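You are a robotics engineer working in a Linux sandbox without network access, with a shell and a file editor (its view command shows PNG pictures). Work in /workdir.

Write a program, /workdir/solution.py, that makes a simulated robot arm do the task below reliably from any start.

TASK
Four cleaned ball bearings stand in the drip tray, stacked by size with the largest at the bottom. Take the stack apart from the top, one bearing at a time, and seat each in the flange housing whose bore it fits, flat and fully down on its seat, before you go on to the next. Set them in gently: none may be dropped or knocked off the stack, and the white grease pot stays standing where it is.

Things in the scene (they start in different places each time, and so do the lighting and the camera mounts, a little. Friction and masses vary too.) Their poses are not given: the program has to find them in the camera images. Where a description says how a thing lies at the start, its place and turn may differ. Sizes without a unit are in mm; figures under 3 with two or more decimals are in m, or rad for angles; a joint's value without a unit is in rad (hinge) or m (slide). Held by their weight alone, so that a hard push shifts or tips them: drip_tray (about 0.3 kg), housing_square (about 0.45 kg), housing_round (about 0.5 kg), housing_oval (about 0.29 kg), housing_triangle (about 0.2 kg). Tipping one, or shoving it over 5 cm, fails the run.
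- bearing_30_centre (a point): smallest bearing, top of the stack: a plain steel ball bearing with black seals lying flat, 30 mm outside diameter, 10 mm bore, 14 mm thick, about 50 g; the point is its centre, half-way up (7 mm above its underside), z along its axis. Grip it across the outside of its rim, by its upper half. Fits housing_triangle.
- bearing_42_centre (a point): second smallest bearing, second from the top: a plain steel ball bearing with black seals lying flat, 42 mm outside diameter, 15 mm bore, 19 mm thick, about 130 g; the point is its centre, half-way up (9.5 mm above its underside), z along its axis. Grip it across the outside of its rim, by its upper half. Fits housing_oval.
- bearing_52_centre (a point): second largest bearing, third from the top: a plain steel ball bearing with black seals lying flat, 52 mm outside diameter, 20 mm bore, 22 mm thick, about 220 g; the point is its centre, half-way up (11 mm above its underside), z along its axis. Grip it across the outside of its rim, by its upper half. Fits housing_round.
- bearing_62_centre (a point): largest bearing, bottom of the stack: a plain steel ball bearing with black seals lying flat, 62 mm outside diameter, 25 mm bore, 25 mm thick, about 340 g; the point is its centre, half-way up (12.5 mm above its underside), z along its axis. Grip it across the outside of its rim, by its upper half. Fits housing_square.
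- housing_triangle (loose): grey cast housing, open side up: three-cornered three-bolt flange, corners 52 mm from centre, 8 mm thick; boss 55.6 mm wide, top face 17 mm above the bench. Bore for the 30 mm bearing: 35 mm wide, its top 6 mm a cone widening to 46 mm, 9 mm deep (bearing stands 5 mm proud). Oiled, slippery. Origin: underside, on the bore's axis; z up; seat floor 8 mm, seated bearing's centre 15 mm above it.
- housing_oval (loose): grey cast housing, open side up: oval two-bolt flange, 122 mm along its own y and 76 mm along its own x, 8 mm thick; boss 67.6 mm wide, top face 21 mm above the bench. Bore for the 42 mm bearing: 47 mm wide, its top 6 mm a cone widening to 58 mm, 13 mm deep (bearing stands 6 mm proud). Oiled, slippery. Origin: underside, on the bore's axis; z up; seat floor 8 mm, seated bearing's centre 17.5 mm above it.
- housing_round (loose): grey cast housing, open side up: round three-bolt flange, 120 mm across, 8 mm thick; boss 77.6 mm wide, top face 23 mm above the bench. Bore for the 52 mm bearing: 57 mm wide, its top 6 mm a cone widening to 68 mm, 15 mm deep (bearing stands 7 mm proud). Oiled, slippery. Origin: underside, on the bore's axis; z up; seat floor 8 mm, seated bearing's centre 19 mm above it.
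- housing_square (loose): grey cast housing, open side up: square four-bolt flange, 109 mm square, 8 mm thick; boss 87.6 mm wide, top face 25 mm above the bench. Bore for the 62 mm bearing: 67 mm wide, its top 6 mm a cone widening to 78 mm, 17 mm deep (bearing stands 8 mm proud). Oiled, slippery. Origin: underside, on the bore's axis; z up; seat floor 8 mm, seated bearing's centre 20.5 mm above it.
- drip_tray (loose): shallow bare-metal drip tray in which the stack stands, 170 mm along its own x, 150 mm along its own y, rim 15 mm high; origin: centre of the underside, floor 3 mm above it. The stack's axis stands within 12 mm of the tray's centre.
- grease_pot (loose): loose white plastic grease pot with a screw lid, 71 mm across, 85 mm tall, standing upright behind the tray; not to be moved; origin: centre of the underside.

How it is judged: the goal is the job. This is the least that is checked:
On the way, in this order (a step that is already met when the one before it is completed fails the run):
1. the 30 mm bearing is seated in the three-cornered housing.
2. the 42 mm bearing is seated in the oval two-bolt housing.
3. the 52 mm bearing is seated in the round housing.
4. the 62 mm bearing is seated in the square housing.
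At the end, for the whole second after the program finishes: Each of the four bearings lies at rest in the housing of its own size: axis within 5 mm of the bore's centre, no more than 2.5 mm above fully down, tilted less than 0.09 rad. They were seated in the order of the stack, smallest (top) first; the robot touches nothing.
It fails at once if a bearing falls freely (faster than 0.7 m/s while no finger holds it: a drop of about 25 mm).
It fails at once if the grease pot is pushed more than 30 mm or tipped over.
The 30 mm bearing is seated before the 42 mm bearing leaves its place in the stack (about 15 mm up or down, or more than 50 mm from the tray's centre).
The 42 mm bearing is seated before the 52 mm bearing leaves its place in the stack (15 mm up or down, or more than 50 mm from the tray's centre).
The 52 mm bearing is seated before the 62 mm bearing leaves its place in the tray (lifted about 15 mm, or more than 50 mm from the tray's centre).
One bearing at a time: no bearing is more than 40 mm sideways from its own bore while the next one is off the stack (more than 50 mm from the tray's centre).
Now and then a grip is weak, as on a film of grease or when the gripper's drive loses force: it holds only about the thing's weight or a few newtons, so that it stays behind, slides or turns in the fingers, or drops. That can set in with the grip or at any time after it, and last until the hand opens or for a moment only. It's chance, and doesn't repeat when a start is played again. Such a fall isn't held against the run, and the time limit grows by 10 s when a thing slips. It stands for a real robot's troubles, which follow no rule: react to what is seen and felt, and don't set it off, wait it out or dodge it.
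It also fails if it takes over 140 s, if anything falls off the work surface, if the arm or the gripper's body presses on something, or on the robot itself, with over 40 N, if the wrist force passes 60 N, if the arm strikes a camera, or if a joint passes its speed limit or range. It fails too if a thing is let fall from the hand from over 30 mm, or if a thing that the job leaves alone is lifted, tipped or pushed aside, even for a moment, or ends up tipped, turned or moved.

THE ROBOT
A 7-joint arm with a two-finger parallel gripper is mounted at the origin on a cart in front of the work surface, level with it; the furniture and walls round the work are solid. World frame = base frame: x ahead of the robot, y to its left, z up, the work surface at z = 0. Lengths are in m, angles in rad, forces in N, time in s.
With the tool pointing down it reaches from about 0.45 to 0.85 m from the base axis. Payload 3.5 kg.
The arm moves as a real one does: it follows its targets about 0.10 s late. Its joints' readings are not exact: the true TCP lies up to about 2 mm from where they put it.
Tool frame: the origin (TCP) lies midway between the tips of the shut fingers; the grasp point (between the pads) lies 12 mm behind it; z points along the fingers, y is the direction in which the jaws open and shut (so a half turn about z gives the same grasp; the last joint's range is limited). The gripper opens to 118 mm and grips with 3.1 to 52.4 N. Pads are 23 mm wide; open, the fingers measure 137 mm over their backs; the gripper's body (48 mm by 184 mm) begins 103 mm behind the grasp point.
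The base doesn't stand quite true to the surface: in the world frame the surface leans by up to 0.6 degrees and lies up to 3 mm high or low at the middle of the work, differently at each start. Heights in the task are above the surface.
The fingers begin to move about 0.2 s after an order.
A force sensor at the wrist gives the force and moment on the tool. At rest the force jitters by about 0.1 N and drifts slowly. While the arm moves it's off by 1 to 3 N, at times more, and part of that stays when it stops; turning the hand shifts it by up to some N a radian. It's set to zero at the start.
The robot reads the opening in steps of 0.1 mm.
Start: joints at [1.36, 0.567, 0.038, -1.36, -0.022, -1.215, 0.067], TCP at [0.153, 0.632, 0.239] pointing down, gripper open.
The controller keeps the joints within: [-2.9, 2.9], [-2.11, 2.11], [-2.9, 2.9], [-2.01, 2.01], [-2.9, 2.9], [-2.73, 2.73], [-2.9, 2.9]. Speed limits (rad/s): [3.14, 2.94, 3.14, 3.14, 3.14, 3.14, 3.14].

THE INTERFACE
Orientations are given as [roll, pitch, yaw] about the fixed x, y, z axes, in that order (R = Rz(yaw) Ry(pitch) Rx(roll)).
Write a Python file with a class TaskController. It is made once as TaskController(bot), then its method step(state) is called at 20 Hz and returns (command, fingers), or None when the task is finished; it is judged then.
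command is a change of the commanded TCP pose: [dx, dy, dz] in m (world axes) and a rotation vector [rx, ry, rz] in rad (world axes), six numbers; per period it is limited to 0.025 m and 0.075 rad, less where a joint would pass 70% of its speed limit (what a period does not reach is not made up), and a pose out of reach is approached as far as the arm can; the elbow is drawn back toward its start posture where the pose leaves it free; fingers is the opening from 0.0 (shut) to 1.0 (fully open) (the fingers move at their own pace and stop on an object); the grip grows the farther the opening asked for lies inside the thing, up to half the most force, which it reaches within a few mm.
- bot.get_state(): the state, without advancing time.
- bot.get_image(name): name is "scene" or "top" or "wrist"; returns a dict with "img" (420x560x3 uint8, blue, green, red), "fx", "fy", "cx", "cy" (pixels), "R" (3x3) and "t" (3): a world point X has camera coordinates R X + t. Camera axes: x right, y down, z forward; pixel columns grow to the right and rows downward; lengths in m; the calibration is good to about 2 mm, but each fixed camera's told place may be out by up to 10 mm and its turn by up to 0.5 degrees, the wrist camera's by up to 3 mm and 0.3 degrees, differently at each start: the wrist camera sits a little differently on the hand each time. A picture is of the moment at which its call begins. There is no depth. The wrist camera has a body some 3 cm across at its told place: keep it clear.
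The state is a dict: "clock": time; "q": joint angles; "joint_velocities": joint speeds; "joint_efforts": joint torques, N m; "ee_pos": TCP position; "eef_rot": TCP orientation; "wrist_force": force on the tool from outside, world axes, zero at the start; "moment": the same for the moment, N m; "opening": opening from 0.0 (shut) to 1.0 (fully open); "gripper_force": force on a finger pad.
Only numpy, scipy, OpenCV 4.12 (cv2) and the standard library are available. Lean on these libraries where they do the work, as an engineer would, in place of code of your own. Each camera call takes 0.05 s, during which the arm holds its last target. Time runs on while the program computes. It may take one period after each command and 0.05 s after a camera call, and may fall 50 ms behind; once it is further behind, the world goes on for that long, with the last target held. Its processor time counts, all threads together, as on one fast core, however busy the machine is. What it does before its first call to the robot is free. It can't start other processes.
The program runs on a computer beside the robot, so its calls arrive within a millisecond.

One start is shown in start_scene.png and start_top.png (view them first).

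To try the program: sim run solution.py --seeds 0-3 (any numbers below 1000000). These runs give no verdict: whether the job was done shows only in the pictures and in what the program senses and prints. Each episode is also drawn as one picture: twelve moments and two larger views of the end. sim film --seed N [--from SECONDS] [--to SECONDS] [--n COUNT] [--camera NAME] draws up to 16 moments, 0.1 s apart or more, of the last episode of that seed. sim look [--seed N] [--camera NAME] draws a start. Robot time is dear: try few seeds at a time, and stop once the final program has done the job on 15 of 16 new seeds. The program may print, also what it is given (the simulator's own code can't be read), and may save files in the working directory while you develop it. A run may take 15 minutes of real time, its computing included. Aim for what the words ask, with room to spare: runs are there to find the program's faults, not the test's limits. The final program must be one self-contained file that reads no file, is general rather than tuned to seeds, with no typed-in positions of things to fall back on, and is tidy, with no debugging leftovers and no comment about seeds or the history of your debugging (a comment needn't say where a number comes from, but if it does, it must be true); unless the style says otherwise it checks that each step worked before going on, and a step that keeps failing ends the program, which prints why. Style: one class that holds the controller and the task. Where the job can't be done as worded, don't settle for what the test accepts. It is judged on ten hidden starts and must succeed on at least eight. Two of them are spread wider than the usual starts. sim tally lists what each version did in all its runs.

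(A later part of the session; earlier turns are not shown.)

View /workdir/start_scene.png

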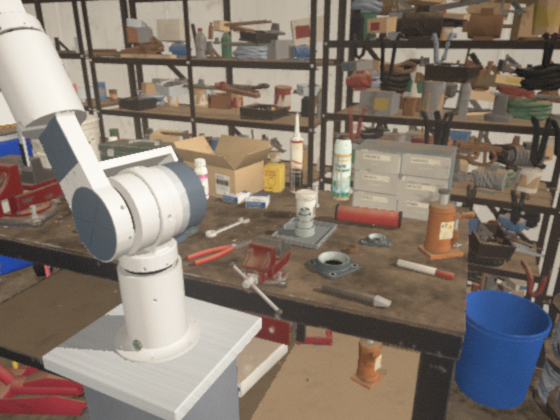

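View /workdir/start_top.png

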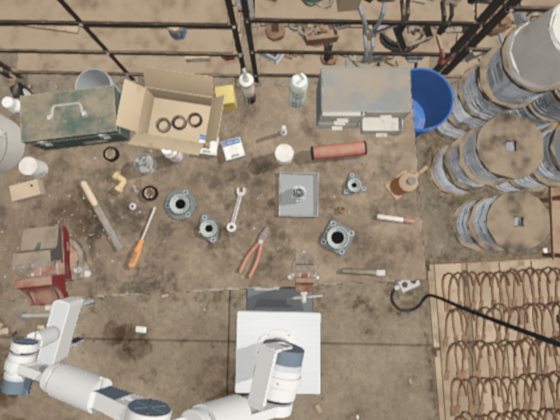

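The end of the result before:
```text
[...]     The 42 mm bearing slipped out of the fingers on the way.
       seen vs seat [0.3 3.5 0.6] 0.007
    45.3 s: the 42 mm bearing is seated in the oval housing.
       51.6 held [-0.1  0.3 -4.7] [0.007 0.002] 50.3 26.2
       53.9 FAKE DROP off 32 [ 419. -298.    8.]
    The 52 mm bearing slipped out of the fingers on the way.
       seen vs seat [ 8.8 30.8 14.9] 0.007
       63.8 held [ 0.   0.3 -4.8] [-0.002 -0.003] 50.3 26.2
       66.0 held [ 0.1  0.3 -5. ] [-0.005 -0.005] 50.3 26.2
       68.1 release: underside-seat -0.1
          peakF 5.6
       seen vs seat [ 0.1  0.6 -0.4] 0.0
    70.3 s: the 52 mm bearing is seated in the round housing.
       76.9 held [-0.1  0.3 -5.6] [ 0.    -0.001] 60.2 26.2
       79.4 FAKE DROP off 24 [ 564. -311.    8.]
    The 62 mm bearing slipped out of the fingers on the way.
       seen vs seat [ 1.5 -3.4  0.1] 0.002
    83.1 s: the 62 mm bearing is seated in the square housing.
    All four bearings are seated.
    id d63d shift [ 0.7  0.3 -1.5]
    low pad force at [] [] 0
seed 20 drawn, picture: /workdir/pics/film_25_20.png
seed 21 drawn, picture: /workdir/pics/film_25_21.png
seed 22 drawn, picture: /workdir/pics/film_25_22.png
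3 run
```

```bash
cd /workdir; sed -n 1,420p solution.py; awk 'length>104{print FILENAME": "FNR" "length}' solution.py; wc -l solution.py
```

```bash
cd /workdir; sed -n 420,800p solution.py
```

```text
"""Take a stack of four ball bearings apart and seat each in the housing that fits it.

The overhead camera gives the rough layout. The wrist camera then measures the black
disc in each housing's floor and the black seal of each bearing; being circles of known
size, these give a full pose from one picture. The wrist force sensor finds the seat.
"""
from collections import deque
from types import SimpleNamespace as Record

import cv2
import numpy as np
from scipy.ndimage import map_coordinates, uniform_filter1d
from scipy.optimize import least_squares
from scipy.spatial.transform import Rotation

MM = 0.001
UP = np.array([0.0, 0.0, 1.0])
PERIOD = 0.05

# Top of the stack first. Bearing: outside diameter, bore, thickness, and how far it stands
# proud when seated. Housing: diameter of the black disc in its floor, number of bolts,
# and the radii of the bolt circle, of the lobes round the bolts and of the flange's body.
SIZES_MM = (
    ("three-cornered", 30, 10, 14, 5, 22.7, 3, 40.0, 12.0, 28),
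    ("oval", 42, 15, 19, 6, 31.5, 2, 46.0, 15.0, 38),
    ("round", 52, 20, 22, 7, 41.4, 3, 50.4, 0.0, 60),
    ("square", 62, 25, 25, 8, 51.4, 4, 55.9, 15.0, 44),
)
SEAL_SPAN = (0.24, 0.78)      # the seal's edges, as shares of the way from bore to rim
SEAT_HEIGHT = 8 * MM
BOLT_HOLE = 4.5 * MM          # radius, roughly
BOSS_WALL = 12.8 * MM         # radius of the boss less that of its bearing
TRAY_HALF = np.array([85, 75]) * MM
TRAY_FLOOR, TRAY_RIM = 3 * MM, 15 * MM
POT_RADIUS, POT_HEIGHT = 35.5 * MM, 85 * MM

FULL_GAP = 118 * MM
PAD_HALF_WIDTH = 11.5 * MM
OPEN_BY, SQUEEZE_BY = 10 * MM, 9 * MM     # finger gap asked for, against the diameter
FIRM_GRIP = 15.0              # N on a pad
BUMP_FORCE = 20.0             # N of unexpected force that stops a move

MAP_CELL = 3 * MM             # the overhead picture is redrawn as a map with this cell
WORK_RADII = (0.38, 0.88)
INNER_REACH = 0.48
EASY_REACH = (0.51, 0.68)     # radii at which the hand has room to lean
TRAVEL_HEIGHT = 0.125         # of the empty fingertips
SEARCH_HEIGHT = 0.225
CARRY_HEIGHT = 0.030          # of a carried bearing's underside, above the seats
LYING, STANDING = (0.0, 0.9), (0.9, 1.8)  # ranges of a bearing's tilt
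MOST_LEAN = 0.4               # a bearing tilted further is laid flat before it is seated
ATTEMPTS = 6


class TaskController:
    """The task is a generator that moves a reference pose; step() makes the arm follow it."""

    def __init__(self, bot):
        self.bot = bot
        self.state = bot.get_state()
        self.pos, self.rot = self._tool_pose()
        self.gap = FULL_GAP
        self.recent = deque([self.pos] * 3, maxlen=3)
        self.trim = np.zeros(3)
        self.catch_up = np.zeros(6)
        self.camera_shift = np.zeros(3)       # correction of the wrist camera's place, tool axes
        self.parts = [self._describe(*row) for row in SIZES_MM]
        for i, part in enumerate(self.parts):
            part.below = self.parts[i + 1:]
            part.stack_top = TRAY_FLOOR + sum(p.thick for p in self.parts[i:])
        self.tray = self.tray_turn = self.pot = self.clear_bench = None
        self.lost_at = None                   # where the hand was when a bearing fell from it
        self.stack = np.zeros(3)              # the bench under the stack's axis, once measured
        self.task = self._run()

    def step(self, state):
        self.state = state
        pos, rot = self.pos + self.trim, self.rot
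        self.catch_up = np.zeros(6)
        try:
            next(self.task)
        except StopIteration:
            return None
        # Leaky feedback against joint friction, relative to the reference as the arm lags it.
        self.trim = 0.75 * self.trim + 0.3 * np.clip(self._tracking_error(), -4 * MM, 4 * MM)
        self.recent.append(self.pos)
        command = np.r_[self.pos + self.trim - pos, (self.rot * rot.inv()).as_rotvec()]
        return command + self.catch_up, float(np.clip(self.gap / FULL_GAP, 0.0, 1.0))

    @staticmethod
    def _describe(shape, outside, bore, thick, proud, disc, bolts, bolt_circle, lobe, body):
        return Record(
            name=f"{outside} mm bearing", housing=f"{shape} housing",
            radius=outside * MM / 2, thick=thick * MM, proud=proud * MM,
            depth=(1.0 + 0.6 * proud) * MM,   # a grip this deep keeps the fingertips off the boss
            seal=[(bore + share * (outside - bore)) * MM / 2 for share in SEAL_SPAN],
            disc=disc * MM / 2, bolts=bolts, bolt_circle=bolt_circle * MM,
            lobe=lobe * MM, body=body * MM,
            seat=None, seat_in_doubt=False, seated=False, blocked_yaws=[])

    # ------------------------------------------------------------------ the task

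    def _run(self):
        try:
            yield from self._survey()
            for part in self.parts:
                yield from self._fit_bearing(part)
            print("All four bearings are seated.")
        except RuntimeError as reason:
            print(f"Stopped: {reason}.")

    def _survey(self):
        """Find the tray, the pot and the housings, and calibrate the wrist camera."""
        places = self._read_layout(self.bot.get_image("top"))
        self.gap = 0.09
        rough = {}
        for part in sorted(self.parts, key=lambda p: -self._azimuth(places[p.name][0])):
            for place in places[part.name]:
                yield from self._travel(np.r_[place, TRAVEL_HEIGHT], self._facing(place))
                if self._measure_seat(part, place):
                    rough[part.name] = place
                    break
            else:
                raise RuntimeError(f"the {part.housing} was not found")
        yield from self._calibrate()
        for part in self.parts:
            part.seat = part.seat + self._facing(part.seat).apply(self.camera_shift)
        map_error = np.mean([p.seat[:2] - rough[p.name] for p in self.parts], axis=0)
        self.tray, self.pot = self.tray + map_error, self.pot + map_error

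    def _calibrate(self):
        """Two turns of the hand over the stack show the camera's sideways error; a touch, its height."""
        part = self.parts[0]
        guess = np.r_[self.tray, part.stack_top]
        turns, centres = [], []
        for turn in (np.pi / 2, 0.0):
            found = yield from self._look_at(part, guess, turn)
            if found is None:
                raise RuntimeError("the top of the stack was not found in the tray")
            guess = found.centre
            turns.append(self._tool_pose()[1].as_matrix())
            centres.append(guess)
        self.camera_shift[:2] = np.linalg.solve((turns[0] - turns[1])[:2, :2],
                                                (centres[1] - centres[0])[:2])
        top = centres[1] + turns[1] @ self.camera_shift
        self.gap = part.radius
        yield from self._move([top + 15 * MM * UP], speed=0.1)
        yield from self._settle()
        yield from self._move([top + 6 * MM * UP], speed=0.03)
        if not (yield from self._touch_down(12 * MM, force=1.5)):
            raise RuntimeError("the top of the stack was not felt where it was seen")
        felt = self.state["ee_pos"][2]
        self.camera_shift[2] = top[2] - felt
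        self.stack = np.r_[top[:2], felt - part.stack_top]
        yield from self._move([self.pos + 15 * MM * UP], speed=0.08)

    def _fit_bearing(self, part):
        """Pick the bearing from wherever it lies and seat it, until it is seen to be seated."""
        guess = self.stack + part.stack_top * UP
        for attempt in range(ATTEMPTS + 1):
            found = yield from self._locate(part, guess)
            if self._is_seated(part, found):
                part.seated = True
                print(f"{self.state['clock']:.1f} s: the {part.name} is seated in the {part.housing}.")
                return
            if attempt == ATTEMPTS:
                break
            for other in self.parts:
                if attempt and np.linalg.norm((other.seat - found.centre)[:2]) < 0.1:
                    other.seat_in_doubt = True
            if self._tilt(found.axis) > MOST_LEAN:
                guess = yield from self._lay_flat(part, found)
                continue
            held = yield from self._pick(part, found, wary=attempt > 0)
            guess = found.centre if held is None else (yield from self._deliver(part, held))
        raise RuntimeError(f"the {part.name} was not seated in {ATTEMPTS} attempts")

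    def _is_seated(self, part, found):
        error = found.centre - (part.seat + part.thick * UP)
        return (np.hypot(*error[:2]) < part.radius and abs(error[2]) < 2.5 * MM
                and self._tilt(found.axis) < 0.06)

    def _locate(self, part, guess):
        """Measure the bearing at the guessed place; search for it if there is none or it is wrong."""
        if guess is not None:
            found = yield from self._look_at(part, guess)
            if found is not None:
                return found
        here = np.r_[(self.lost_at if guess is None else guess)[:2], 0.0]
        # Slanted views show the face of a bearing that stands on its rim.
        views = [(here, 0.0, 0.0)] + [(here, turn, 0.45) for turn in (0.0, 0.9, 1.7, -0.9, -1.7)]
        views += [(place, 0.0, 0.0) for place in [self.stack] + [p.seat for p in self.parts]]
        for place, turn, slant in views:
            if self.pos[2] < TRAVEL_HEIGHT:
                yield from self._move([np.r_[self.pos[:2], TRAVEL_HEIGHT]], speed=0.3)
            self.gap = FULL_GAP
            rot = self._facing(place, turn, -slant)
            goal = place + rot.apply([0, 0, -0.155])
            if not slant or np.hypot(*goal[:2]) > EASY_REACH[1]:
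                goal = place + rot.apply([0, 0, -SEARCH_HEIGHT])
            yield from self._travel(goal, rot)
            camera = self._picture()
            lying, standing = (self._see_loose_bearing(camera, part, t) for t in (LYING, STANDING))
            if lying or standing:
                # Only a view from above tells the two apart for certain.
                found = (yield from self._look_at(part, (lying or standing).centre)) or standing
                if found is None:
                    found = yield from self._look_at(part, lying.centre, turn or 1.5)
                if found is not None:
                    return found
        raise RuntimeError(f"the {part.name} was lost and could not be found again")

    def _look_at(self, part, guess, turn=0.0):
        """The bearing's top face, seen from above, if it lies near the guess."""
        self.gap = max(self.gap, 2 * part.radius + OPEN_BY)
        yield from self._travel(np.r_[guess[:2], TRAVEL_HEIGHT], self._facing(guess, turn))
        return self._see_bearing(self._picture(), part, guess, [0.05, 0.05, 0.014])

    def _pick(self, part, found, wary):
        """Grip the rim and lift a little. Returns the bearing's pose in the hand, or None."""
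        self.gap = 2 * part.radius + OPEN_BY
        yaw, rot = self._choose_grip(part, found)
        above, near = found.centre + 0.04 * found.axis, found.centre + 10 * MM * found.axis
        if wary:
            yield from self._move([np.r_[above[:2], self.pos[2]]], rot)
        yield from self._move([above, near], rot, speed=0.1 if wary else 0.2)
        yield from self._settle()
        found = self._see_bearing(self._picture(), part, found.centre, 8 * MM) or found
        if not (yield from self._move([found.centre + rot.apply([0, 0, part.depth])],
                                      speed=0.018 if wary else 0.035, stop_force=5.0)):
            print(f"The fingers were stopped on their way down beside the {part.name}.")
            part.blocked_yaws.append(yaw)
            yield from self._move([self.pos + 15 * MM * found.axis], speed=0.08)
            return None
        yield from self._close_on(part)
        if not self._grips_firmly(part):
            print(f"The grip on the {part.name} did not build up.")
            yield from self._release(part)
            return None
        # Fingers that slide off a bearing jolt as they pass its edge, hence the high force limit.
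        lift = part.depth + 4 * MM
        yield from self._move([self.pos + lift * UP], speed=0.03, stop_force=40.0)
        yield from self._settle()
        held = self._see_in_hand(part)
        if (held is not None and self._grips_firmly(part)
                and -held.centre[2] > part.depth - 2 * MM):
            return held
        print(f"The {part.name} slipped as it was lifted.")
        if self._holds(part):
            yield from self._touch_down(lift, force=2.5)
        yield from self._release(part)
        return None

    def _deliver(self, part, held):
        """Carry the bearing to its housing and lower it in. Returns where its top should now be."""
        for _ in range(2):
            if part.seat_in_doubt:
                # With the hand toward the middle, the camera sees the housing past the bearing.
                aside = part.seat + self._facing(part.seat).apply([0, np.copysign(0.09, part.seat[1]), 0])
                if not (yield from self._carry(part, held, aside)):
                    break
                self._measure_seat(part, part.seat[:2])
            if not (yield from self._carry(part, held, part.seat)):
                break
            held = self._see_in_hand(part) or held
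            goal, rot = self._pose_for(held, part.seat + part.thick * UP)
            goal[2] = max(goal[2], part.seat[2] + part.thick - part.proud)
            yield from self._move([np.r_[goal[:2], self.pos[2]]], rot, speed=0.05)
            if (yield from self._move([goal + 3.5 * MM * UP], speed=0.045, stop_force=6.0,
                                      carrying=part)):
                yield from self._touch_down(9 * MM, force=2.5)
            if not self._holds(part) or self.state["ee_pos"][2] < goal[2] + 3 * MM:
                yield from self._release(part)
                return part.seat + part.thick * UP
            print(f"The {part.name} met the {part.housing} above its seat.")
            part.seat_in_doubt = True
        else:
            return (yield from self._set_aside(part, held))
        print(f"The {part.name} slipped out of the fingers on the way.")
        return None

    def _carry(self, part, held, place):
        """Bring the bearing, level, to hover over a place. False if it is lost on the way."""
        goal, rot = self._pose_for(held, place + (CARRY_HEIGHT + part.thick) * UP)
        if not (yield from self._move(self._carry_route(part, goal), rot, speed=0.25, carrying=part)):
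            return False
        yield from self._settle()
        self.lost_at = self.pos
        return self._holds(part)

    def _lay_flat(self, part, found):
        """Move a bearing that stands on its rim or leans steeply to clear bench, and lay it down.

        Returns where its top should now be."""
        print(f"The {part.name} is tilted by {self._tilt(found.axis):.1f} rad and is being laid flat.")
        centre = found.centre - found.axis * part.thick / 2
        turn = self._azimuth(found.axis) - self._azimuth(centre)
        rot = self._facing(centre, (turn + np.pi / 2) % np.pi - np.pi / 2)
        self.gap = 2 * part.radius + 1.5 * OPEN_BY
        grip = centre + (found.axis * part.thick / 4) * abs(found.axis[2]) - 1.5 * MM * UP
        yield from self._travel(np.r_[grip[:2], TRAVEL_HEIGHT], rot)
        if ((yield from self._move([grip + 15 * MM * UP], speed=0.06, stop_force=6.0))
                and (yield from self._move([grip], speed=0.018, stop_force=5.0))):
            yield from self._close_on(part)
        if not self._holds(part):
            yield from self._release(part)
            return found.centre
        lean = 0.85 if self._tilt(found.axis) > STANDING[0] else 0.0
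        return (yield from self._set_aside(part, self._in_tool_axes(found), lean))

    def _set_aside(self, part, held, lean=0.0):
        """Put the held bearing down on clear bench. Returns where its top should now be."""
        # The hand leans toward the middle of the bench, with the camera on its upper side.
        spot = np.r_[self._clear_spot(), self.stack[2]]
        turn = np.copysign(np.pi / 2, spot[1])
        rot = self._facing(spot, turn, lean)
        upright = abs(rot.apply(held.axis)[2])
        lowest = part.radius * np.sqrt(1 - upright ** 2) + part.thick / 2 * upright
        goal = spot + (lowest + 7 * MM) * UP - rot.apply(held.centre - held.axis * part.thick / 2)
        yield from self._travel(np.r_[goal[:2], TRAVEL_HEIGHT], self._facing(spot, turn))
        if (yield from self._move([goal + 0.02 * UP], rot, speed=0.1, stop_force=10.0)):
            if (yield from self._move([goal], speed=0.025, stop_force=5.0)):
                yield from self._touch_down(16 * MM, force=2.5)
        yield from self._release(part)
        yield from self._move([np.r_[self.pos[:2], TRAVEL_HEIGHT]], self._facing(spot, turn))
        return spot + part.thick * UP

    def _close_on(self, part):
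        yield from self._settle()
        for self.gap in np.linspace(self.gap, 2 * part.radius - SQUEEZE_BY, 9):
            yield
        yield from self._wait(0.25)

    def _release(self, part):
        """Open the fingers, rising as needed so that they do not drag what is under them."""
        self.gap = 2 * part.radius + OPEN_BY
        for _ in range(9):
            if self.state["gripper_force"] > 1.0 and self._gap() > 2 * part.radius:
                self.pos = self.pos + 0.7 * MM * UP
            yield
        yield from self._move([self.pos + self.rot.apply([0, 0, -12 * MM])], speed=0.08)

    def _holds(self, part):
        return abs(self._gap() - 2 * part.radius) < 0.6 * SQUEEZE_BY

    def _grips_firmly(self, part):
        return self._holds(part) and self.state["gripper_force"] > FIRM_GRIP

    # ------------------------------------------------------------------ planning

    @staticmethod
    def _azimuth(place):
        return np.arctan2(place[1], place[0])

    def _facing(self, place, turn=0.0, lean=0.0):
        """Tool pointing down, then leaning away from its camera's side.

        Unturned, the hand shows its narrow side to the tall things round the work area."""
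        return Rotation.from_euler("xyz", [np.pi, -lean, self._azimuth(place) + turn])

    @staticmethod
    def _tilt(axis):
        return np.arccos(np.clip(axis[2], -1.0, 1.0))

    def _leaning(self, axis):
        """The rotation that takes the vertical to an axis; none for a lean within the camera's noise."""
        if self._tilt(axis) < 0.05:
            return Rotation.identity()
        return Rotation.align_vectors([axis], [UP])[0]

    def _pose_for(self, held, top):
        """The tool pose that puts the held bearing level, with the centre of its top face at top."""
        rot = self._facing(top)
        rot = self._leaning(rot.apply(held.axis)).inv() * rot
        return top - rot.apply(held.centre), rot

    def _obstacles(self, part):
        """Upright tubes round this bearing, as rows of x, y, inner radius, outer radius, top."""
        rows = [[*self.pot, 0.0, POT_RADIUS + 5 * MM, POT_HEIGHT]]
        rows += [[*self.stack[:2], 0.0, p.radius, self.stack[2] + p.stack_top] for p in part.below]
        for p in self.parts:
            top = p.seat[2] + p.thick - (0.0 if p.seated else p.proud)
            rows.append([*p.seat[:2], 0.0 if p.seated else p.radius + 4 * MM,
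                         p.radius + BOSS_WALL, top])
        corners = TRAY_HALF * np.array([[1, 1], [-1, 1], [-1, -1], [1, -1], [1, 1]])
        rim = np.vstack([np.linspace(a, b, 20) for a, b in zip(corners, corners[1:])])
        rim = Rotation.from_euler("z", self.tray_turn).apply(np.c_[rim, np.zeros(len(rim))])
        rows += [[*(self.tray + r[:2]), 0.0, 4 * MM, self.stack[2] + TRAY_RIM] for r in rim]
        return np.array(rows)

    def _choose_grip(self, part, found):
        """The turn about the bearing's axis that leaves the fingers the most room."""
        x, y, inner, outer, top = self._obstacles(part).T
        fingers = np.array([[along, side * (self.gap / 2 + out), part.depth - rise]
                            for along in (-PAD_HALF_WIDTH, 0.0, PAD_HALF_WIDTH) for side in (-1, 1)
                            for out, rise in ((0, 0), (7 * MM, 0), (0, 0.03), (14 * MM, 0.03), (18 * MM, 0.06))])
        lean = self._leaning(found.axis)
        options = []
        for turn in np.linspace(-np.pi / 2, np.pi / 2, 19):
            yaw = self._azimuth(found.centre) + turn
            rot = lean * self._facing(found.centre, turn)
            points = found.centre + rot.apply(fingers)
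            distance = np.hypot(points[:, :1] - x, points[:, 1:2] - y)
            room = np.max([distance - outer, inner - distance, points[:, 2:] - top], axis=0).min(1)
            cost = np.sum(np.maximum(4 * MM - room, 0.0) ** 2) / MM ** 2 + 2 * abs(turn)
            cost += 30 * abs(rot.apply([0, 1, 0])[2])     # level jaws clear what a tilted bearing leans on
            cost += sum(500 * np.cos(yaw - blocked) ** 8 for blocked in part.blocked_yaws)
            options.append((cost, yaw, rot))
        return min(options, key=lambda option: option[0])[1:]

    def _clear_spot(self):
        """A bare patch of bench, in easy reach, among the housings and away from the tray and pot."""
        places, room = self.clear_bench
        radii, angles = np.hypot(*places.T), self._azimuth(places.T)
        span = [self._azimuth(part.seat) for part in self.parts]
        usable = ((radii > EASY_REACH[0]) & (radii < EASY_REACH[1])
                  & (angles > min(span)) & (angles < max(span))
                  & (np.linalg.norm(places - self.pot, axis=1) > 0.2)
                  & (np.linalg.norm(places - self.stack[:2], axis=1) > 0.17))
        score = np.minimum(room, 0.06) - 0.02 * np.linalg.norm(places - self.pos[:2], axis=1)
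solution.py: 132 105
solution.py: 259 106
solution.py: 366 105
solution.py: 396 113
solution.py: 406 107
solution.py: 716 108
806 solution.py
```

```text
        score = np.minimum(room, 0.06) - 0.02 * np.linalg.norm(places - self.pos[:2], axis=1)
        return places[np.argmax(score + usable)]

    def _ground_track(self, goal, bulge=0.0):
        """A line to the goal, bowed sideways by bulge and kept out of the arm's inner limit."""
        share = np.linspace(0.0, 1.0, 40)[:, None]
        start, step = self.pos[:2], goal[:2] - self.pos[:2]
        track = start + share * step + 4 * share * (1 - share) * bulge * np.array([-step[1], step[0]])
        radii = np.hypot(*track.T)
        least = np.minimum(np.linspace(radii[0], radii[-1], len(track)), INNER_REACH)
        return track * np.maximum(least / radii, 1.0)[:, None]

    def _carry_route(self, part, goal):
        """A low route that goes round what stands in the way where it can, and else over it."""
        x, y, _, outer, top = self._obstacles(part).T
        hang = part.thick - part.depth
        options = []
        for bulge in (0.0, 0.1, -0.1, 0.2, -0.2, 0.35, -0.35):
            track = self._ground_track(goal, bulge)
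            radii = np.hypot(*track.T)
            if bulge and radii.max() > max(radii[0], radii[-1]) + 5 * MM:
                continue
            room = np.hypot(track[:, :1] - x, track[:, 1:] - y) - outer - part.radius
            floor = (top + 7 * MM + hang - np.maximum(room - 0.015, 0.0)).max(1)
            heights = np.maximum(floor, goal[2])
            length = np.linalg.norm(np.diff(track, axis=0), axis=1).sum()
            crossing = np.mean((room[:, top > TRAY_RIM + self.stack[2]] < 0.01).any(1))
            cost = length * (1 + 2 * crossing) + 10 * np.mean(heights - goal[2])
            options.append((cost, np.c_[track, heights]))
        return min(options, key=lambda option: option[0])[1]

    # ------------------------------------------------------------------ motion

    def _tool_pose(self):
        return np.array(self.state["ee_pos"]), Rotation.from_euler("xyz", self.state["eef_rot"])

    def _gap(self):
        return self.state["opening"] * FULL_GAP

    def _tracking_error(self):
        return self.recent[0] - self.state["ee_pos"]

    def _wait(self, seconds):
        for _ in range(round(seconds / PERIOD)):
            yield

    def _settle(self):
        """Let the arm come to rest, making up for any command that it could not follow."""
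        yield from self._wait(0.2)
        steady = 0
        for tick in range(30):
            error = self._tracking_error()
            turn = (self.rot * self._tool_pose()[1].inv()).as_rotvec()
            shifted, turned = np.linalg.norm(error) > 2 * MM, np.linalg.norm(turn) > 0.015
            steady = 0 if turned or np.linalg.norm(error) > 0.9 * MM else steady + 1
            if steady == 2 or (tick > 12 and not (shifted or turned)):
                return
            if tick > 8:
                self.catch_up = 0.15 * np.r_[error * shifted, turn * turned]
            yield

    def _travel(self, goal, rot):
        """Take the hand up and across to a pose above everything in the work area."""
        if self.pos[2] < TRAVEL_HEIGHT - 5 * MM:
            yield from self._move([np.r_[self.pos[:2], TRAVEL_HEIGHT]], speed=0.3)
        track = self._ground_track(goal)
        share = np.linspace(0, 1, len(track)) ** (3 if goal[2] < self.pos[2] else 0.5)
        heights = self.pos[2] + share * (goal[2] - self.pos[2])       # climb early, descend late
        yield from self._move(np.c_[track, heights], rot, speed=0.4)
        yield from self._settle()

    def _move(self, waypoints, rot=None, speed=0.2, stop_force=None, carrying=None):
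        """Follow waypoints smoothly. False if stopped by stop_force or by losing what is carried."""
        start_rot = self.rot
        turn = np.zeros(3) if rot is None else (rot * start_rot.inv()).as_rotvec()
        points = np.vstack([self.pos, waypoints])
        along = np.r_[0.0, np.cumsum(np.linalg.norm(np.diff(points, axis=0), axis=1))]
        if along[-1] < 0.2 * MM and np.linalg.norm(turn) < 0.002:
            return True
        duration = np.pi / 2 * max(along[-1] / speed, np.linalg.norm(turn) / 1.35)
        ticks = int(np.ceil(max(duration, np.sqrt(4 * along[-1])) / PERIOD))
        share = np.pad(0.5 - 0.5 * np.cos(np.linspace(0, np.pi, ticks + 1)), (1, 2), mode="edge")
        path = np.column_stack([np.interp(share * along[-1], along, c) for c in points.T] + [share])
        path = uniform_filter1d(path, 5, axis=0, mode="nearest")
        start_force = np.array(self.state["wrist_force"])
        for row in path:
            self.pos, self.rot = row[:3], Rotation.from_rotvec(row[3] * turn) * start_rot
            yield
            if carrying is not None and not self._holds(carrying):
                self.lost_at = self._tool_pose()[0]
                yield from self._brake()
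                return False
            load = self.state["wrist_force"] - start_force
            if np.linalg.norm(load) > (stop_force or BUMP_FORCE):
                self._give_way(load)
                if stop_force is None:
                    yield from self._wait(0.2)
                    raise RuntimeError("the hand ran into something")
                return False
        return True

    def _brake(self):
        step = self.pos - self.recent[-2]
        for share in (0.75, 0.5, 0.25):
            self.pos = self.pos + share * step
            yield

    def _touch_down(self, distance, force):
        """Creep down until the upward force has grown by force. False if nothing is met."""
        step = 0.25 * MM
        readings = deque([self.state["wrist_force"][2]], maxlen=12)
        for _ in range(int(distance / step)):
            self.pos = self.pos - step * UP
            yield
            if self.state["wrist_force"][2] - np.median(readings) > force:
                self._give_way(UP)
                return True
            readings.append(self.state["wrist_force"][2])
        return False

    def _give_way(self, load):
        """Pull the reference back from ahead of the tool to a little behind it."""
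        self.pos = self._tool_pose()[0] + 0.8 * MM * load / np.linalg.norm(load)
        self.recent.extend([self.pos] * 3)

    # ------------------------------------------------------------------ overhead camera

    @staticmethod
    def _project(camera, points):
        local = points @ camera["R"].T + camera["t"]
        return (camera["fx"] * local[..., 0] / local[..., 2] + camera["cx"],
                camera["fy"] * local[..., 1] / local[..., 2] + camera["cy"])

    def _read_layout(self, camera):
        """Place the tray and the pot; return each housing's likely places, the best first."""
        cells = np.stack(np.meshgrid(np.arange(0.1, 1.05, MAP_CELL), np.arange(-0.7, 0.7, MAP_CELL),
                                     indexing="ij"), axis=-1)
        radii = np.linalg.norm(cells, axis=-1)
        in_reach = (radii > WORK_RADII[0]) & (radii < WORK_RADII[1])

        def level(height):
            u, v = self._project(camera, np.dstack([cells, np.full(radii.shape, height)]))
            return cv2.remap(camera["img"], np.float32(u), np.float32(v), cv2.INTER_LINEAR).astype("f4")

        def peak(score):
            return cells[np.unravel_index(score.argmax(), score.shape)]

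        def away_from(place, distance):
            return np.linalg.norm(cells - place, axis=-1) > distance

        bench = level(0.01)
        hue = bench / (bench.sum(2, keepdims=True) + 30)
        bare = ((np.linalg.norm(hue - np.median(hue[in_reach], axis=0), axis=2) < 0.045)
                & (np.linalg.norm(hue - cv2.GaussianBlur(hue, (0, 0), 5), axis=2) < 0.02))
        room = cv2.distanceTransform(np.uint8(bare), cv2.DIST_L2, 5) * MAP_CELL
        self.clear_bench = cells[in_reach], room[in_reach]

        greyness = hue[..., 0] - hue[..., 2]
        u, v = self._grid(0.13, MAP_CELL)
        turns = np.radians(np.arange(0, 180, 6))
        shapes = [(abs(u * np.cos(a) + v * np.sin(a)) < TRAY_HALF[0])
                  & (abs(v * np.cos(a) - u * np.sin(a)) < TRAY_HALF[1]) for a in turns]
        scores = [self._match(greyness, shape) * in_reach for shape in shapes]
        best = int(np.argmax([score.max() for score in scores]))
        self.tray, self.tray_turn = peak(scores[best]), turns[best]

        lid = np.hypot(*self._grid(POT_RADIUS + 0.012, MAP_CELL)) < POT_RADIUS
        self.pot = peak(self._match(level(POT_HEIGHT).min(2), lid) * ~away_from(self.tray, 0.3))

        blue = np.ascontiguousarray(bench[..., 0])
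        scores = {part.name: np.max([self._match(blue, self._draw_housing(part, turn)) for turn in
                                     np.arange(0, 2 * np.pi / part.bolts, 0.2)], axis=0)
                  * in_reach * away_from(self.tray, 0.08) for part in self.parts}
        places, free = {}, np.ones_like(in_reach)
        while len(places) < len(scores):
            name = max((n for n in scores if n not in places), key=lambda n: (scores[n] * free).max())
            places[name] = [peak(scores[name] * free)]
            free &= away_from(places[name][0], 0.06)
        for name, score in scores.items():
            for _ in range(2):
                score *= away_from(places[name][-1], 0.06)
                places[name].append(peak(score))
        return places

    @staticmethod
    def _match(image, template):
        score = cv2.matchTemplate(np.float32(image), np.float32(template), cv2.TM_CCOEFF_NORMED)
        return np.pad(score, len(template) // 2)

    @staticmethod
    def _grid(half_width, cell):
        steps = np.arange(-round(half_width / cell), round(half_width / cell) + 1) * cell
        return np.meshgrid(steps, steps, indexing="ij")

    def _draw_housing(self, part, turn):
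        """A housing's brightness from above: grey flange, bright bore and bolt seats, black holes."""
        u, v = self._grid(max(part.bolt_circle + part.lobe, part.body) + 6 * MM, MM)
        middle = len(u) // 2
        angles = turn + 2 * np.pi * np.arange(part.bolts) / part.bolts
        bolts = part.bolt_circle * np.c_[np.cos(angles), np.sin(angles)]
        to_centre = np.hypot(u, v)
        to_bolt = np.min([np.hypot(u - x, v - y) for x, y in bolts], axis=0)
        picture = np.full(u.shape, 0.35, "f4")
        flange = cv2.findNonZero(np.uint8((to_centre < part.body) | (to_bolt < part.lobe)))
        cv2.fillConvexPoly(picture, cv2.convexHull(flange), 0.58)
        picture[(to_centre < part.radius + 9 * MM) | (to_bolt < 9 * MM)] = 0.95
        picture[(to_centre < part.disc) | (to_bolt < 4.5 * MM)] = 0.1
        stride = round(MAP_CELL / MM)
        return cv2.GaussianBlur(picture, (0, 0), 3)[middle % stride::stride, middle % stride::stride]

    # ------------------------------------------------------------------ wrist camera

    def _picture(self):
        """A wrist picture with its corrected calibration."""
        self.state = self.bot.get_state()
        camera = dict(self.bot.get_image("wrist"))
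        camera["place"] = -camera["R"].T @ camera["t"] + self._tool_pose()[1].apply(self.camera_shift)
        camera["t"] = -camera["R"] @ camera["place"]
        camera["grey"] = camera["img"].mean(2, dtype="f4")
        return camera

    def _measure_seat(self, part, place):
        """Set the centre of the housing's seat from the disc in its floor. False if it is not seen."""
        camera = self._picture()
        disc = self._find_circles(camera, [(part.disc, True)], np.r_[place, SEAT_HEIGHT],
                                  [0.045, 0.045, 0.02])
        if disc is None:
            return False
        # The bolt holes lie level with the disc, and their wider circle gives a truer distance.
        sight, spans = disc.centre - camera["place"], []
        for outline, dark_inside in self._ellipses(camera["grey"] < 60):
            rough = self._rough_pose(camera, self._rays(camera, *outline.T), BOLT_HOLE)[0]
            if dark_inside and np.linalg.norm(rough - disc.centre) < 0.15:
                hole = self._refine(camera, [(BOLT_HOLE, True)], rough, UP, level=True)
                if hole is not None:
                    ray = hole.centre - camera["place"]
                    spans.append(np.linalg.norm(ray * sight[2] / ray[2] - sight) / part.bolt_circle)
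        spans = [span for span in spans if abs(span - 1) < 0.03]
        part.seat = camera["place"] + sight / (np.median(spans) if spans else 1.0)
        part.seat_in_doubt = False
        return True

    def _see_bearing(self, camera, part, near, within, tilts=LYING):
        """The centre and axis of the bearing's visible face."""
        seal = [(part.seal[0], False), (part.seal[1], True)]
        return self._find_circles(camera, seal, near, within, tilts)

    def _see_loose_bearing(self, camera, part, tilts):
        """A bearing of another size would seem to be far above or below any possible height."""
        lowest = self.stack[2] + part.thick - 12 * MM
        highest = self.stack[2] + max(part.stack_top + 12 * MM, part.thick + 0.038)
        return self._see_bearing(camera, part, np.r_[self.pos[:2], (lowest + highest) / 2],
                                 [0.5, 0.5, (highest - lowest) / 2], tilts)

    def _see_in_hand(self, part):
        """The bearing's top face in tool axes, if it is seen between the fingers and not askew."""
        found = self._see_bearing(self._picture(), part, self.pos + part.depth * UP, 15 * MM)
        if found is None or found.axis @ self.rot.apply(-UP) < np.cos(MOST_LEAN):
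            return None
        return self._in_tool_axes(found)

    def _in_tool_axes(self, face):
        pos, rot = self._tool_pose()
        return Record(centre=rot.inv().apply(face.centre - pos), axis=rot.inv().apply(face.axis))

    def _find_circles(self, camera, circles, near, within, tilts=None):
        """The pose of concentric circles, given as (radius, dark inside), in a box round near.

        Their tilt lies in the range tilts; without one they are taken to be level."""
        level = tilts is None
        within = np.broadcast_to(within, 3)
        for seeds in self._seeds(camera, circles, near, within):
            fits = []
            for centre, axes in seeds:
                if np.all(abs(centre - near) < within + 0.1 * np.linalg.norm(centre - camera["place"])):
                    fits += [self._refine(camera, circles, centre, axis, level)
                             for axis in ([UP] if level else axes)]
            fits = [f for f in fits if f is not None and np.all(abs(f.centre - near) < within)
                    and (level or tilts[0] <= self._tilt(f.axis) < tilts[1])]
            if fits:
                # An ellipse is the picture of two poses. One that is square to the hand is hardly
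                # a coincidence; otherwise the better fit decides.
                square = self.rot.apply(-UP)
                return min(fits, key=lambda f: (f.axis @ square < np.cos(0.1), f.misfit))
        return None

    def _seeds(self, camera, circles, near, within):
        """Batches of rough poses: from the outlines of black regions, then from a template."""
        for threshold in (30, 50, 75, 105):
            yield [self._rough_pose(camera, self._rays(camera, *outline.T), radius)
                   for outline, dark_inside in self._ellipses(camera["grey"] < threshold)
                   for radius, dark in circles if dark == dark_inside]
        # Where glare meets shadow no threshold works, but the contrast across the edges remains.
        cell, outermost = 0.7 * MM, circles[-1][0] + 3 * MM
        x, y = self._grid(outermost + min(within[0], 0.06), cell)
        points = near + np.dstack([x, y, np.zeros_like(x)])
        plan = map_coordinates(camera["grey"], self._project(camera, points)[::-1], order=1, mode="nearest")
        distance = np.hypot(*self._grid(outermost, cell)) / MM
        template = sum((1 if dark else -1) * (distance - r / MM) * np.exp(-(distance - r / MM) ** 2 / 2)
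                       for r, dark in circles)
        score = self._match(np.log(plan + 20), template)
        yield [(points[np.unravel_index(score.argmax(), score.shape)], [UP])]

    @staticmethod
    def _ellipses(dark):
        """The elliptical borders of dark regions, each with whether the dark is inside it."""
        contours, tree = cv2.findContours(np.uint8(dark), cv2.RETR_CCOMP, cv2.CHAIN_APPROX_NONE)
        angles = np.linspace(0, 2 * np.pi, 24, endpoint=False)
        for i, contour in enumerate(contours):
            if not 16 < len(contour) < 500:
                continue
            (u, v), (width, height), turn = cv2.fitEllipse(contour)
            area = np.pi * width * height / 4
            if min(width, height) > 0.35 * max(width, height) and \
                    abs(cv2.contourArea(contour) - area) < 0.08 * area:
                points = (width * np.cos(angles) + 1j * height * np.sin(angles)) / 2
                points = points * np.exp(1j * np.radians(turn))
                yield np.c_[u + points.real, v + points.imag], tree[0, i, 3] < 0

    @staticmethod
    def _rays(camera, u, v):
        rays = np.c_[(u - camera["cx"]) / camera["fx"], (v - camera["cy"]) / camera["fy"],
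                     np.ones(len(u))] @ camera["R"]
        return rays / np.linalg.norm(rays, axis=1, keepdims=True)

    @staticmethod
    def _rough_pose(camera, rays, radius):
        """A circle's centre and its possible axes, from rays spread evenly round its outline."""
        sight = rays.mean(0) / np.linalg.norm(rays.mean(0))
        spread, directions = np.linalg.eigh(np.cov(rays.T, bias=True))
        minor, major = np.sqrt(2 * spread[1:])
        lean = np.arccos(minor / major)
        axes = [-sight * np.cos(lean) + side * directions[:, 1] * np.sin(lean) for side in (-1, 1)]
        return camera["place"] + sight * radius / major, [axis for axis in axes if axis[2] > -0.4]

    def _refine(self, camera, circles, centre, axis, level):
        """Fit the circles to the edges near them. None unless most of each is seen and fits."""
        sight = camera["place"] - centre
        distance = np.linalg.norm(sight)
        pixel = distance / camera["fx"] / np.sqrt(max(axis @ sight / distance, 0.3))
        across = np.linalg.svd(axis[None])[2][1:]

        def pose(x):
            normal = axis if level else axis + x[3:] @ across
            return x[:3], normal / np.linalg.norm(normal)

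        def misfit(x, rays, radii):
            middle, normal = pose(x)
            reach = (middle - camera["place"]) @ normal / (rays @ normal)
            hits = camera["place"] + rays * reach[:, None]
            return (np.linalg.norm(hits - middle, axis=1) - radii) / pixel

        x = centre if level else np.r_[centre, 0.0, 0.0]
        for _ in range(2):
            edges = [self._edge_rays(camera, *pose(x), *circle, pixel) for circle in circles]
            if any(rays is None for rays in edges):
                return None
            radii = np.concatenate([np.full(len(e), c[0]) for e, c in zip(edges, circles)])
            fit = least_squares(misfit, x, args=(np.vstack(edges), radii), loss="soft_l1",
                                f_scale=0.2, x_scale="jac", ftol=1e-4, max_nfev=15)
            x = fit.x
        if np.percentile(abs(fit.fun), 75) > 0.4:
            return None
        return Record(centre=x[:3], axis=pose(x)[1], misfit=np.mean(np.minimum(abs(fit.fun), 0.5)))

    def _edge_rays(self, camera, centre, axis, radius, dark_inside, pixel):
        """Rays to where black turns to steel along a circle, or None if too little of it shows."""
        angles = np.linspace(0, 2 * np.pi, 64, endpoint=False)
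        spokes = Rotation.align_vectors([axis], [UP])[0].apply(
            np.c_[np.cos(angles), np.sin(angles), np.zeros(len(angles))])
        radii = radius + np.linspace(-2.25, 2.25, 19) * (pixel if dark_inside else -pixel)
        u, v = self._project(camera, centre + spokes[:, None] * radii[:, None])
        profiles = map_coordinates(camera["grey"], [v, u], order=1)
        black, steel = profiles[:, :4].min(1), profiles[:, 9:].max(1)
        halfway = (black + steel) / 2
        after = np.argmax(profiles > halfway[:, None], axis=1)
        uncovered = steel > 0.85 * np.percentile(steel, 30)     # a finger pad can hide the thin rim
        blue, red = (map_coordinates(camera["img"][..., c], [v[:, 14], u[:, 14]], output="f4", order=1)
                     for c in (0, 2))
        colourless = abs(red - blue) < 0.15 * (red + blue)
        rows = np.flatnonzero(uncovered & colourless & (steel > 1.5 * black + 25) & (after > 0))
```

```bash
cd /workdir; python3 - <<'E'
s=open('solution.py').read()
def rep(a,b,n=1):
    global s
    assert s.count(a)==1,(a,s.count(a))
    s=s.replace(a,b)
def between(a,b,new):
    global s
    i=s.index(a); j=s.index(b,i); s=s[:i]+new+s[j:]
rep('''        start_rot = self.rot
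        turn = np.zeros(3) if rot is None else (rot * start_rot.inv()).as_rotvec()
        points = np.vstack([self.pos, waypoints])
''','''        points = np.vstack([self.pos, waypoints])
        angles = self._angles(self.rot, points[0])
        turn = np.zeros(3) if rot is None else self._angles(rot, points[-1]) - angles
''')
rep("self.pos, self.rot = row[:3], Rotation.from_rotvec(row[3] * turn) * start_rot","self.pos, self.rot = row[:3], Rotation.from_euler(\"xyz\", angles + row[3] * turn)")
rep('''    def _brake(self):''','''    def _angles(self, rot, place):
        """Roll, pitch and yaw, unwrapped so that a turn between two never passes the wrist's limit."""
        middle = np.array([np.pi, 0.0, self._azimuth(place)])
        return middle + (rot.as_euler("xyz") - middle + np.pi) % (2 * np.pi) - np.pi

    def _brake(self):''')
rep('''        yield from self._calibrate()
        for part in self.parts:
            part.seat = part.seat + self._facing(part.seat).apply(self.camera_shift)
        map_error = np.mean([p.seat[:2] - rough[p.name] for p in self.parts], axis=0)
        self.tray, self.pot = self.tray + map_error, self.pot + map_error
''','''        map_error = np.mean([p.seat[:2] - rough[p.name] for p in self.parts], axis=0)
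        self.tray, self.pot = self.tray + map_error, self.pot + map_error
        self.clear_bench = self.clear_bench[0] + map_error, self.clear_bench[1]
        yield from self._calibrate()
        for part in self.parts:
            part.seat = part.seat + self._facing(part.seat).apply(self.camera_shift)
''')
between('        """Two turns of the hand over the stack','        self.camera_shift[:2]','''        """Get the camera's sideways error from two turns of the hand, and its height from a touch."""
        part = self.parts[0]
        guess = np.r_[self.tray, part.stack_top]
        turns, centres = [], []
        for turn in (np.pi / 2, 0.0, -np.pi / 2, -np.pi / 4, np.pi / 4):
            found = yield from self._look_at(part, guess, turn)
            if found is not None:
                guess = found.centre
                turns.append(self._tool_pose()[1].as_matrix())
                centres.append(guess)
            if len(centres) == 2:
                break
        else:
            raise RuntimeError("the top of the stack was not found in the tray")
''')
rep('''        for self.gap in np.linspace(self.gap, 2 * part.radius - SQUEEZE_BY, 9):
            yield
        yield from self._wait(0.25)
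''','''        for gap in np.linspace(self.gap, 2 * part.radius - SQUEEZE_BY, 9):
            self.gap = gap
            yield
        yield from self._wait(FINGER_DELAY)
''')
rep('''FIRM_GRIP =''','''FINGER_DELAY = 0.25           # s until the fingers have followed an order
FIRM_GRIP =''')
rep('''                aside = part.seat + self._facing(part.seat).apply([0, np.copysign(0.09, part.seat[1]), 0])
                if not (yield from self._carry(part, held, aside)):
''','''                aside = self._facing(part.seat).apply([0, np.copysign(0.09, part.seat[1]), 0])
                if not (yield from self._carry(part, held, part.seat + aside)):
''')
rep("The rotation that takes the vertical to an axis; none for a lean within the camera's noise.","The rotation from the vertical to an axis; none for a lean within the camera's noise.")
rep('''        fingers = np.array([[along''','''        profile = ((0, 0), (7 * MM, 0), (0, 0.03), (14 * MM, 0.03), (18 * MM, 0.06))
        fingers = np.array([[along''')
rep("for out, rise in ((0, 0), (7 * MM, 0), (0, 0.03), (14 * MM, 0.03), (18 * MM, 0.06))])","for out, rise in profile])")
rep('''            cost += 30 * abs(rot.apply([0, 1, 0])[2])     # level jaws clear what a tilted bearing leans on
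''','''            cost += 30 * abs(rot.apply([0, 1, 0])[2])     # level jaws clear a tilted bearing's prop
''')
rep('''        plan = map_coordinates(camera["grey"], self._project(camera, points)[::-1], order=1, mode="nearest")
''','''        u, v = self._project(camera, points)
        plan = map_coordinates(camera["grey"], [v, u], order=1, mode="nearest")
''')
rep("The grip on the {part.name} did not build up.","The grip on the {part.name} is weak.")
rep("WORK_RADII = (0.38, 0.88)\nINNER_REACH = 0.48\n","WORK_RADII = (0.38, 0.88)     # distances from the base at which things are looked for\nINNER_REACH = 0.48            # routes keep this far from the base\n")
rep("        self.gap = 0.09\n","        self.gap = 0.75 * FULL_GAP\n")
open('solution.py','w').write(s)
E
sim run solution.py --seeds 1000-1007
```

```text
seed 1000: ran (83.23 s, 0.33 s of it while the program computed)
  peaks (forces smoothed over 0.04 s; joint_speed as a share of its limit): {'wrist_N': 12.02, 'joint_speed': 0.35}
  printed:
    33.5 s: the 30 mm bearing is seated in the three-cornered housing.
    46.6 s: the 42 mm bearing is seated in the oval housing.
    58.6 s: the 52 mm bearing is seated in the round housing.
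    The 62 mm bearing slipped as it was lifted.
    81.9 s: the 62 mm bearing is seated in the square housing.
    All four bearings are seated.
seed 1001: ran (77.12 s, 0.32 s of it while the program computed)
  peaks (forces smoothed over 0.04 s; joint_speed as a share of its limit): {'wrist_N': 7.74, 'joint_speed': 0.35}
  printed:
    33.4 s: the 30 mm bearing is seated in the three-cornered housing.
    47.8 s: the 42 mm bearing is seated in the oval housing.
    61.3 s: the 52 mm bearing is seated in the round housing.
    75.8 s: the 62 mm bearing is seated in the square housing.
    All four bearings are seated.
seed 1002: ran (76.01 s, 0.31 s of it while the program computed)
  peaks (forces smoothed over 0.04 s; joint_speed as a share of its limit): {'wrist_N': 16.92, 'joint_speed': 0.35}
  printed:
    32.4 s: the 30 mm bearing is seated in the three-cornered housing.
    47.8 s: the 42 mm bearing is seated in the oval housing.
    61.0 s: the 52 mm bearing is seated in the round housing.
    74.7 s: the 62 mm bearing is seated in the square housing.
    All four bearings are seated.
seed 1003: ran (72.76 s, 0.31 s of it while the program computed)
  peaks (forces smoothed over 0.04 s; joint_speed as a share of its limit): {'wrist_N': 21.71, 'joint_speed': 0.36}
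  printed:
    30.4 s: the 30 mm bearing is seated in the three-cornered housing.
    43.9 s: the 42 mm bearing is seated in the oval housing.
    56.7 s: the 52 mm bearing is seated in the round housing.
    71.4 s: the 62 mm bearing is seated in the square housing.
    All four bearings are seated.
seed 1004: ran (78.01 s, 0.31 s of it while the program computed)
  peaks (forces smoothed over 0.04 s; joint_speed as a share of its limit): {'wrist_N': 9.85, 'joint_speed': 0.35}
  printed:
    33.1 s: the 30 mm bearing is seated in the three-cornered housing.
    48.7 s: the 42 mm bearing is seated in the oval housing.
    63.6 s: the 52 mm bearing is seated in the round housing.
    76.7 s: the 62 mm bearing is seated in the square housing.
    All four bearings are seated.
seed 1005: ran (77.17 s, 0.32 s of it while the program computed)
  peaks (forces smoothed over 0.04 s; joint_speed as a share of its limit): {'wrist_N': 11.14, 'joint_speed': 0.59}
  printed:
    33.9 s: the 30 mm bearing is seated in the three-cornered housing.
    48.9 s: the 42 mm bearing is seated in the oval housing.
    61.9 s: the 52 mm bearing is seated in the round housing.
    75.8 s: the 62 mm bearing is seated in the square housing.
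    All four bearings are seated.
seed 1006: ran (74.97 s, 0.32 s of it while the program computed)
  peaks (forces smoothed over 0.04 s; joint_speed as a share of its limit): {'wrist_N': 15.03, 'joint_speed': 0.35}
  printed:
    32.1 s: the 30 mm bearing is seated in the three-cornered housing.
    47.2 s: the 42 mm bearing is seated in the oval housing.
    60.2 s: the 52 mm bearing is seated in the round housing.
    73.6 s: the 62 mm bearing is seated in the square housing.
    All four bearings are seated.
seed 1007: ran (73.77 s, 0.32 s of it while the program computed)
  peaks (forces smoothed over 0.04 s; joint_speed as a share of its limit): {'wrist_N': 14.97, 'joint_speed': 0.35}
  printed:
    30.6 s: the 30 mm bearing is seated in the three-cornered housing.
    44.8 s: the 42 mm bearing is seated in the oval housing.
    59.1 s: the 52 mm bearing is seated in the round housing.
    72.4 s: the 62 mm bearing is seated in the square housing.
    All four bearings are seated.
seed 1000 drawn, picture: /workdir/pics/film_33_1000.png
seed 1001 drawn, picture: /workdir/pics/film_33_1001.png
seed 1002 drawn, picture: /workdir/pics/film_33_1002.png
seed 1003 drawn, picture: /workdir/pics/film_33_1003.png
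seed 1004 drawn, picture: /workdir/pics/film_33_1004.png
seed 1005 drawn, picture: /workdir/pics/film_33_1005.png
seed 1006 drawn, picture: /workdir/pics/film_33_1006.png
seed 1007 drawn, picture: /workdir/pics/film_33_1007.png
8 run
```

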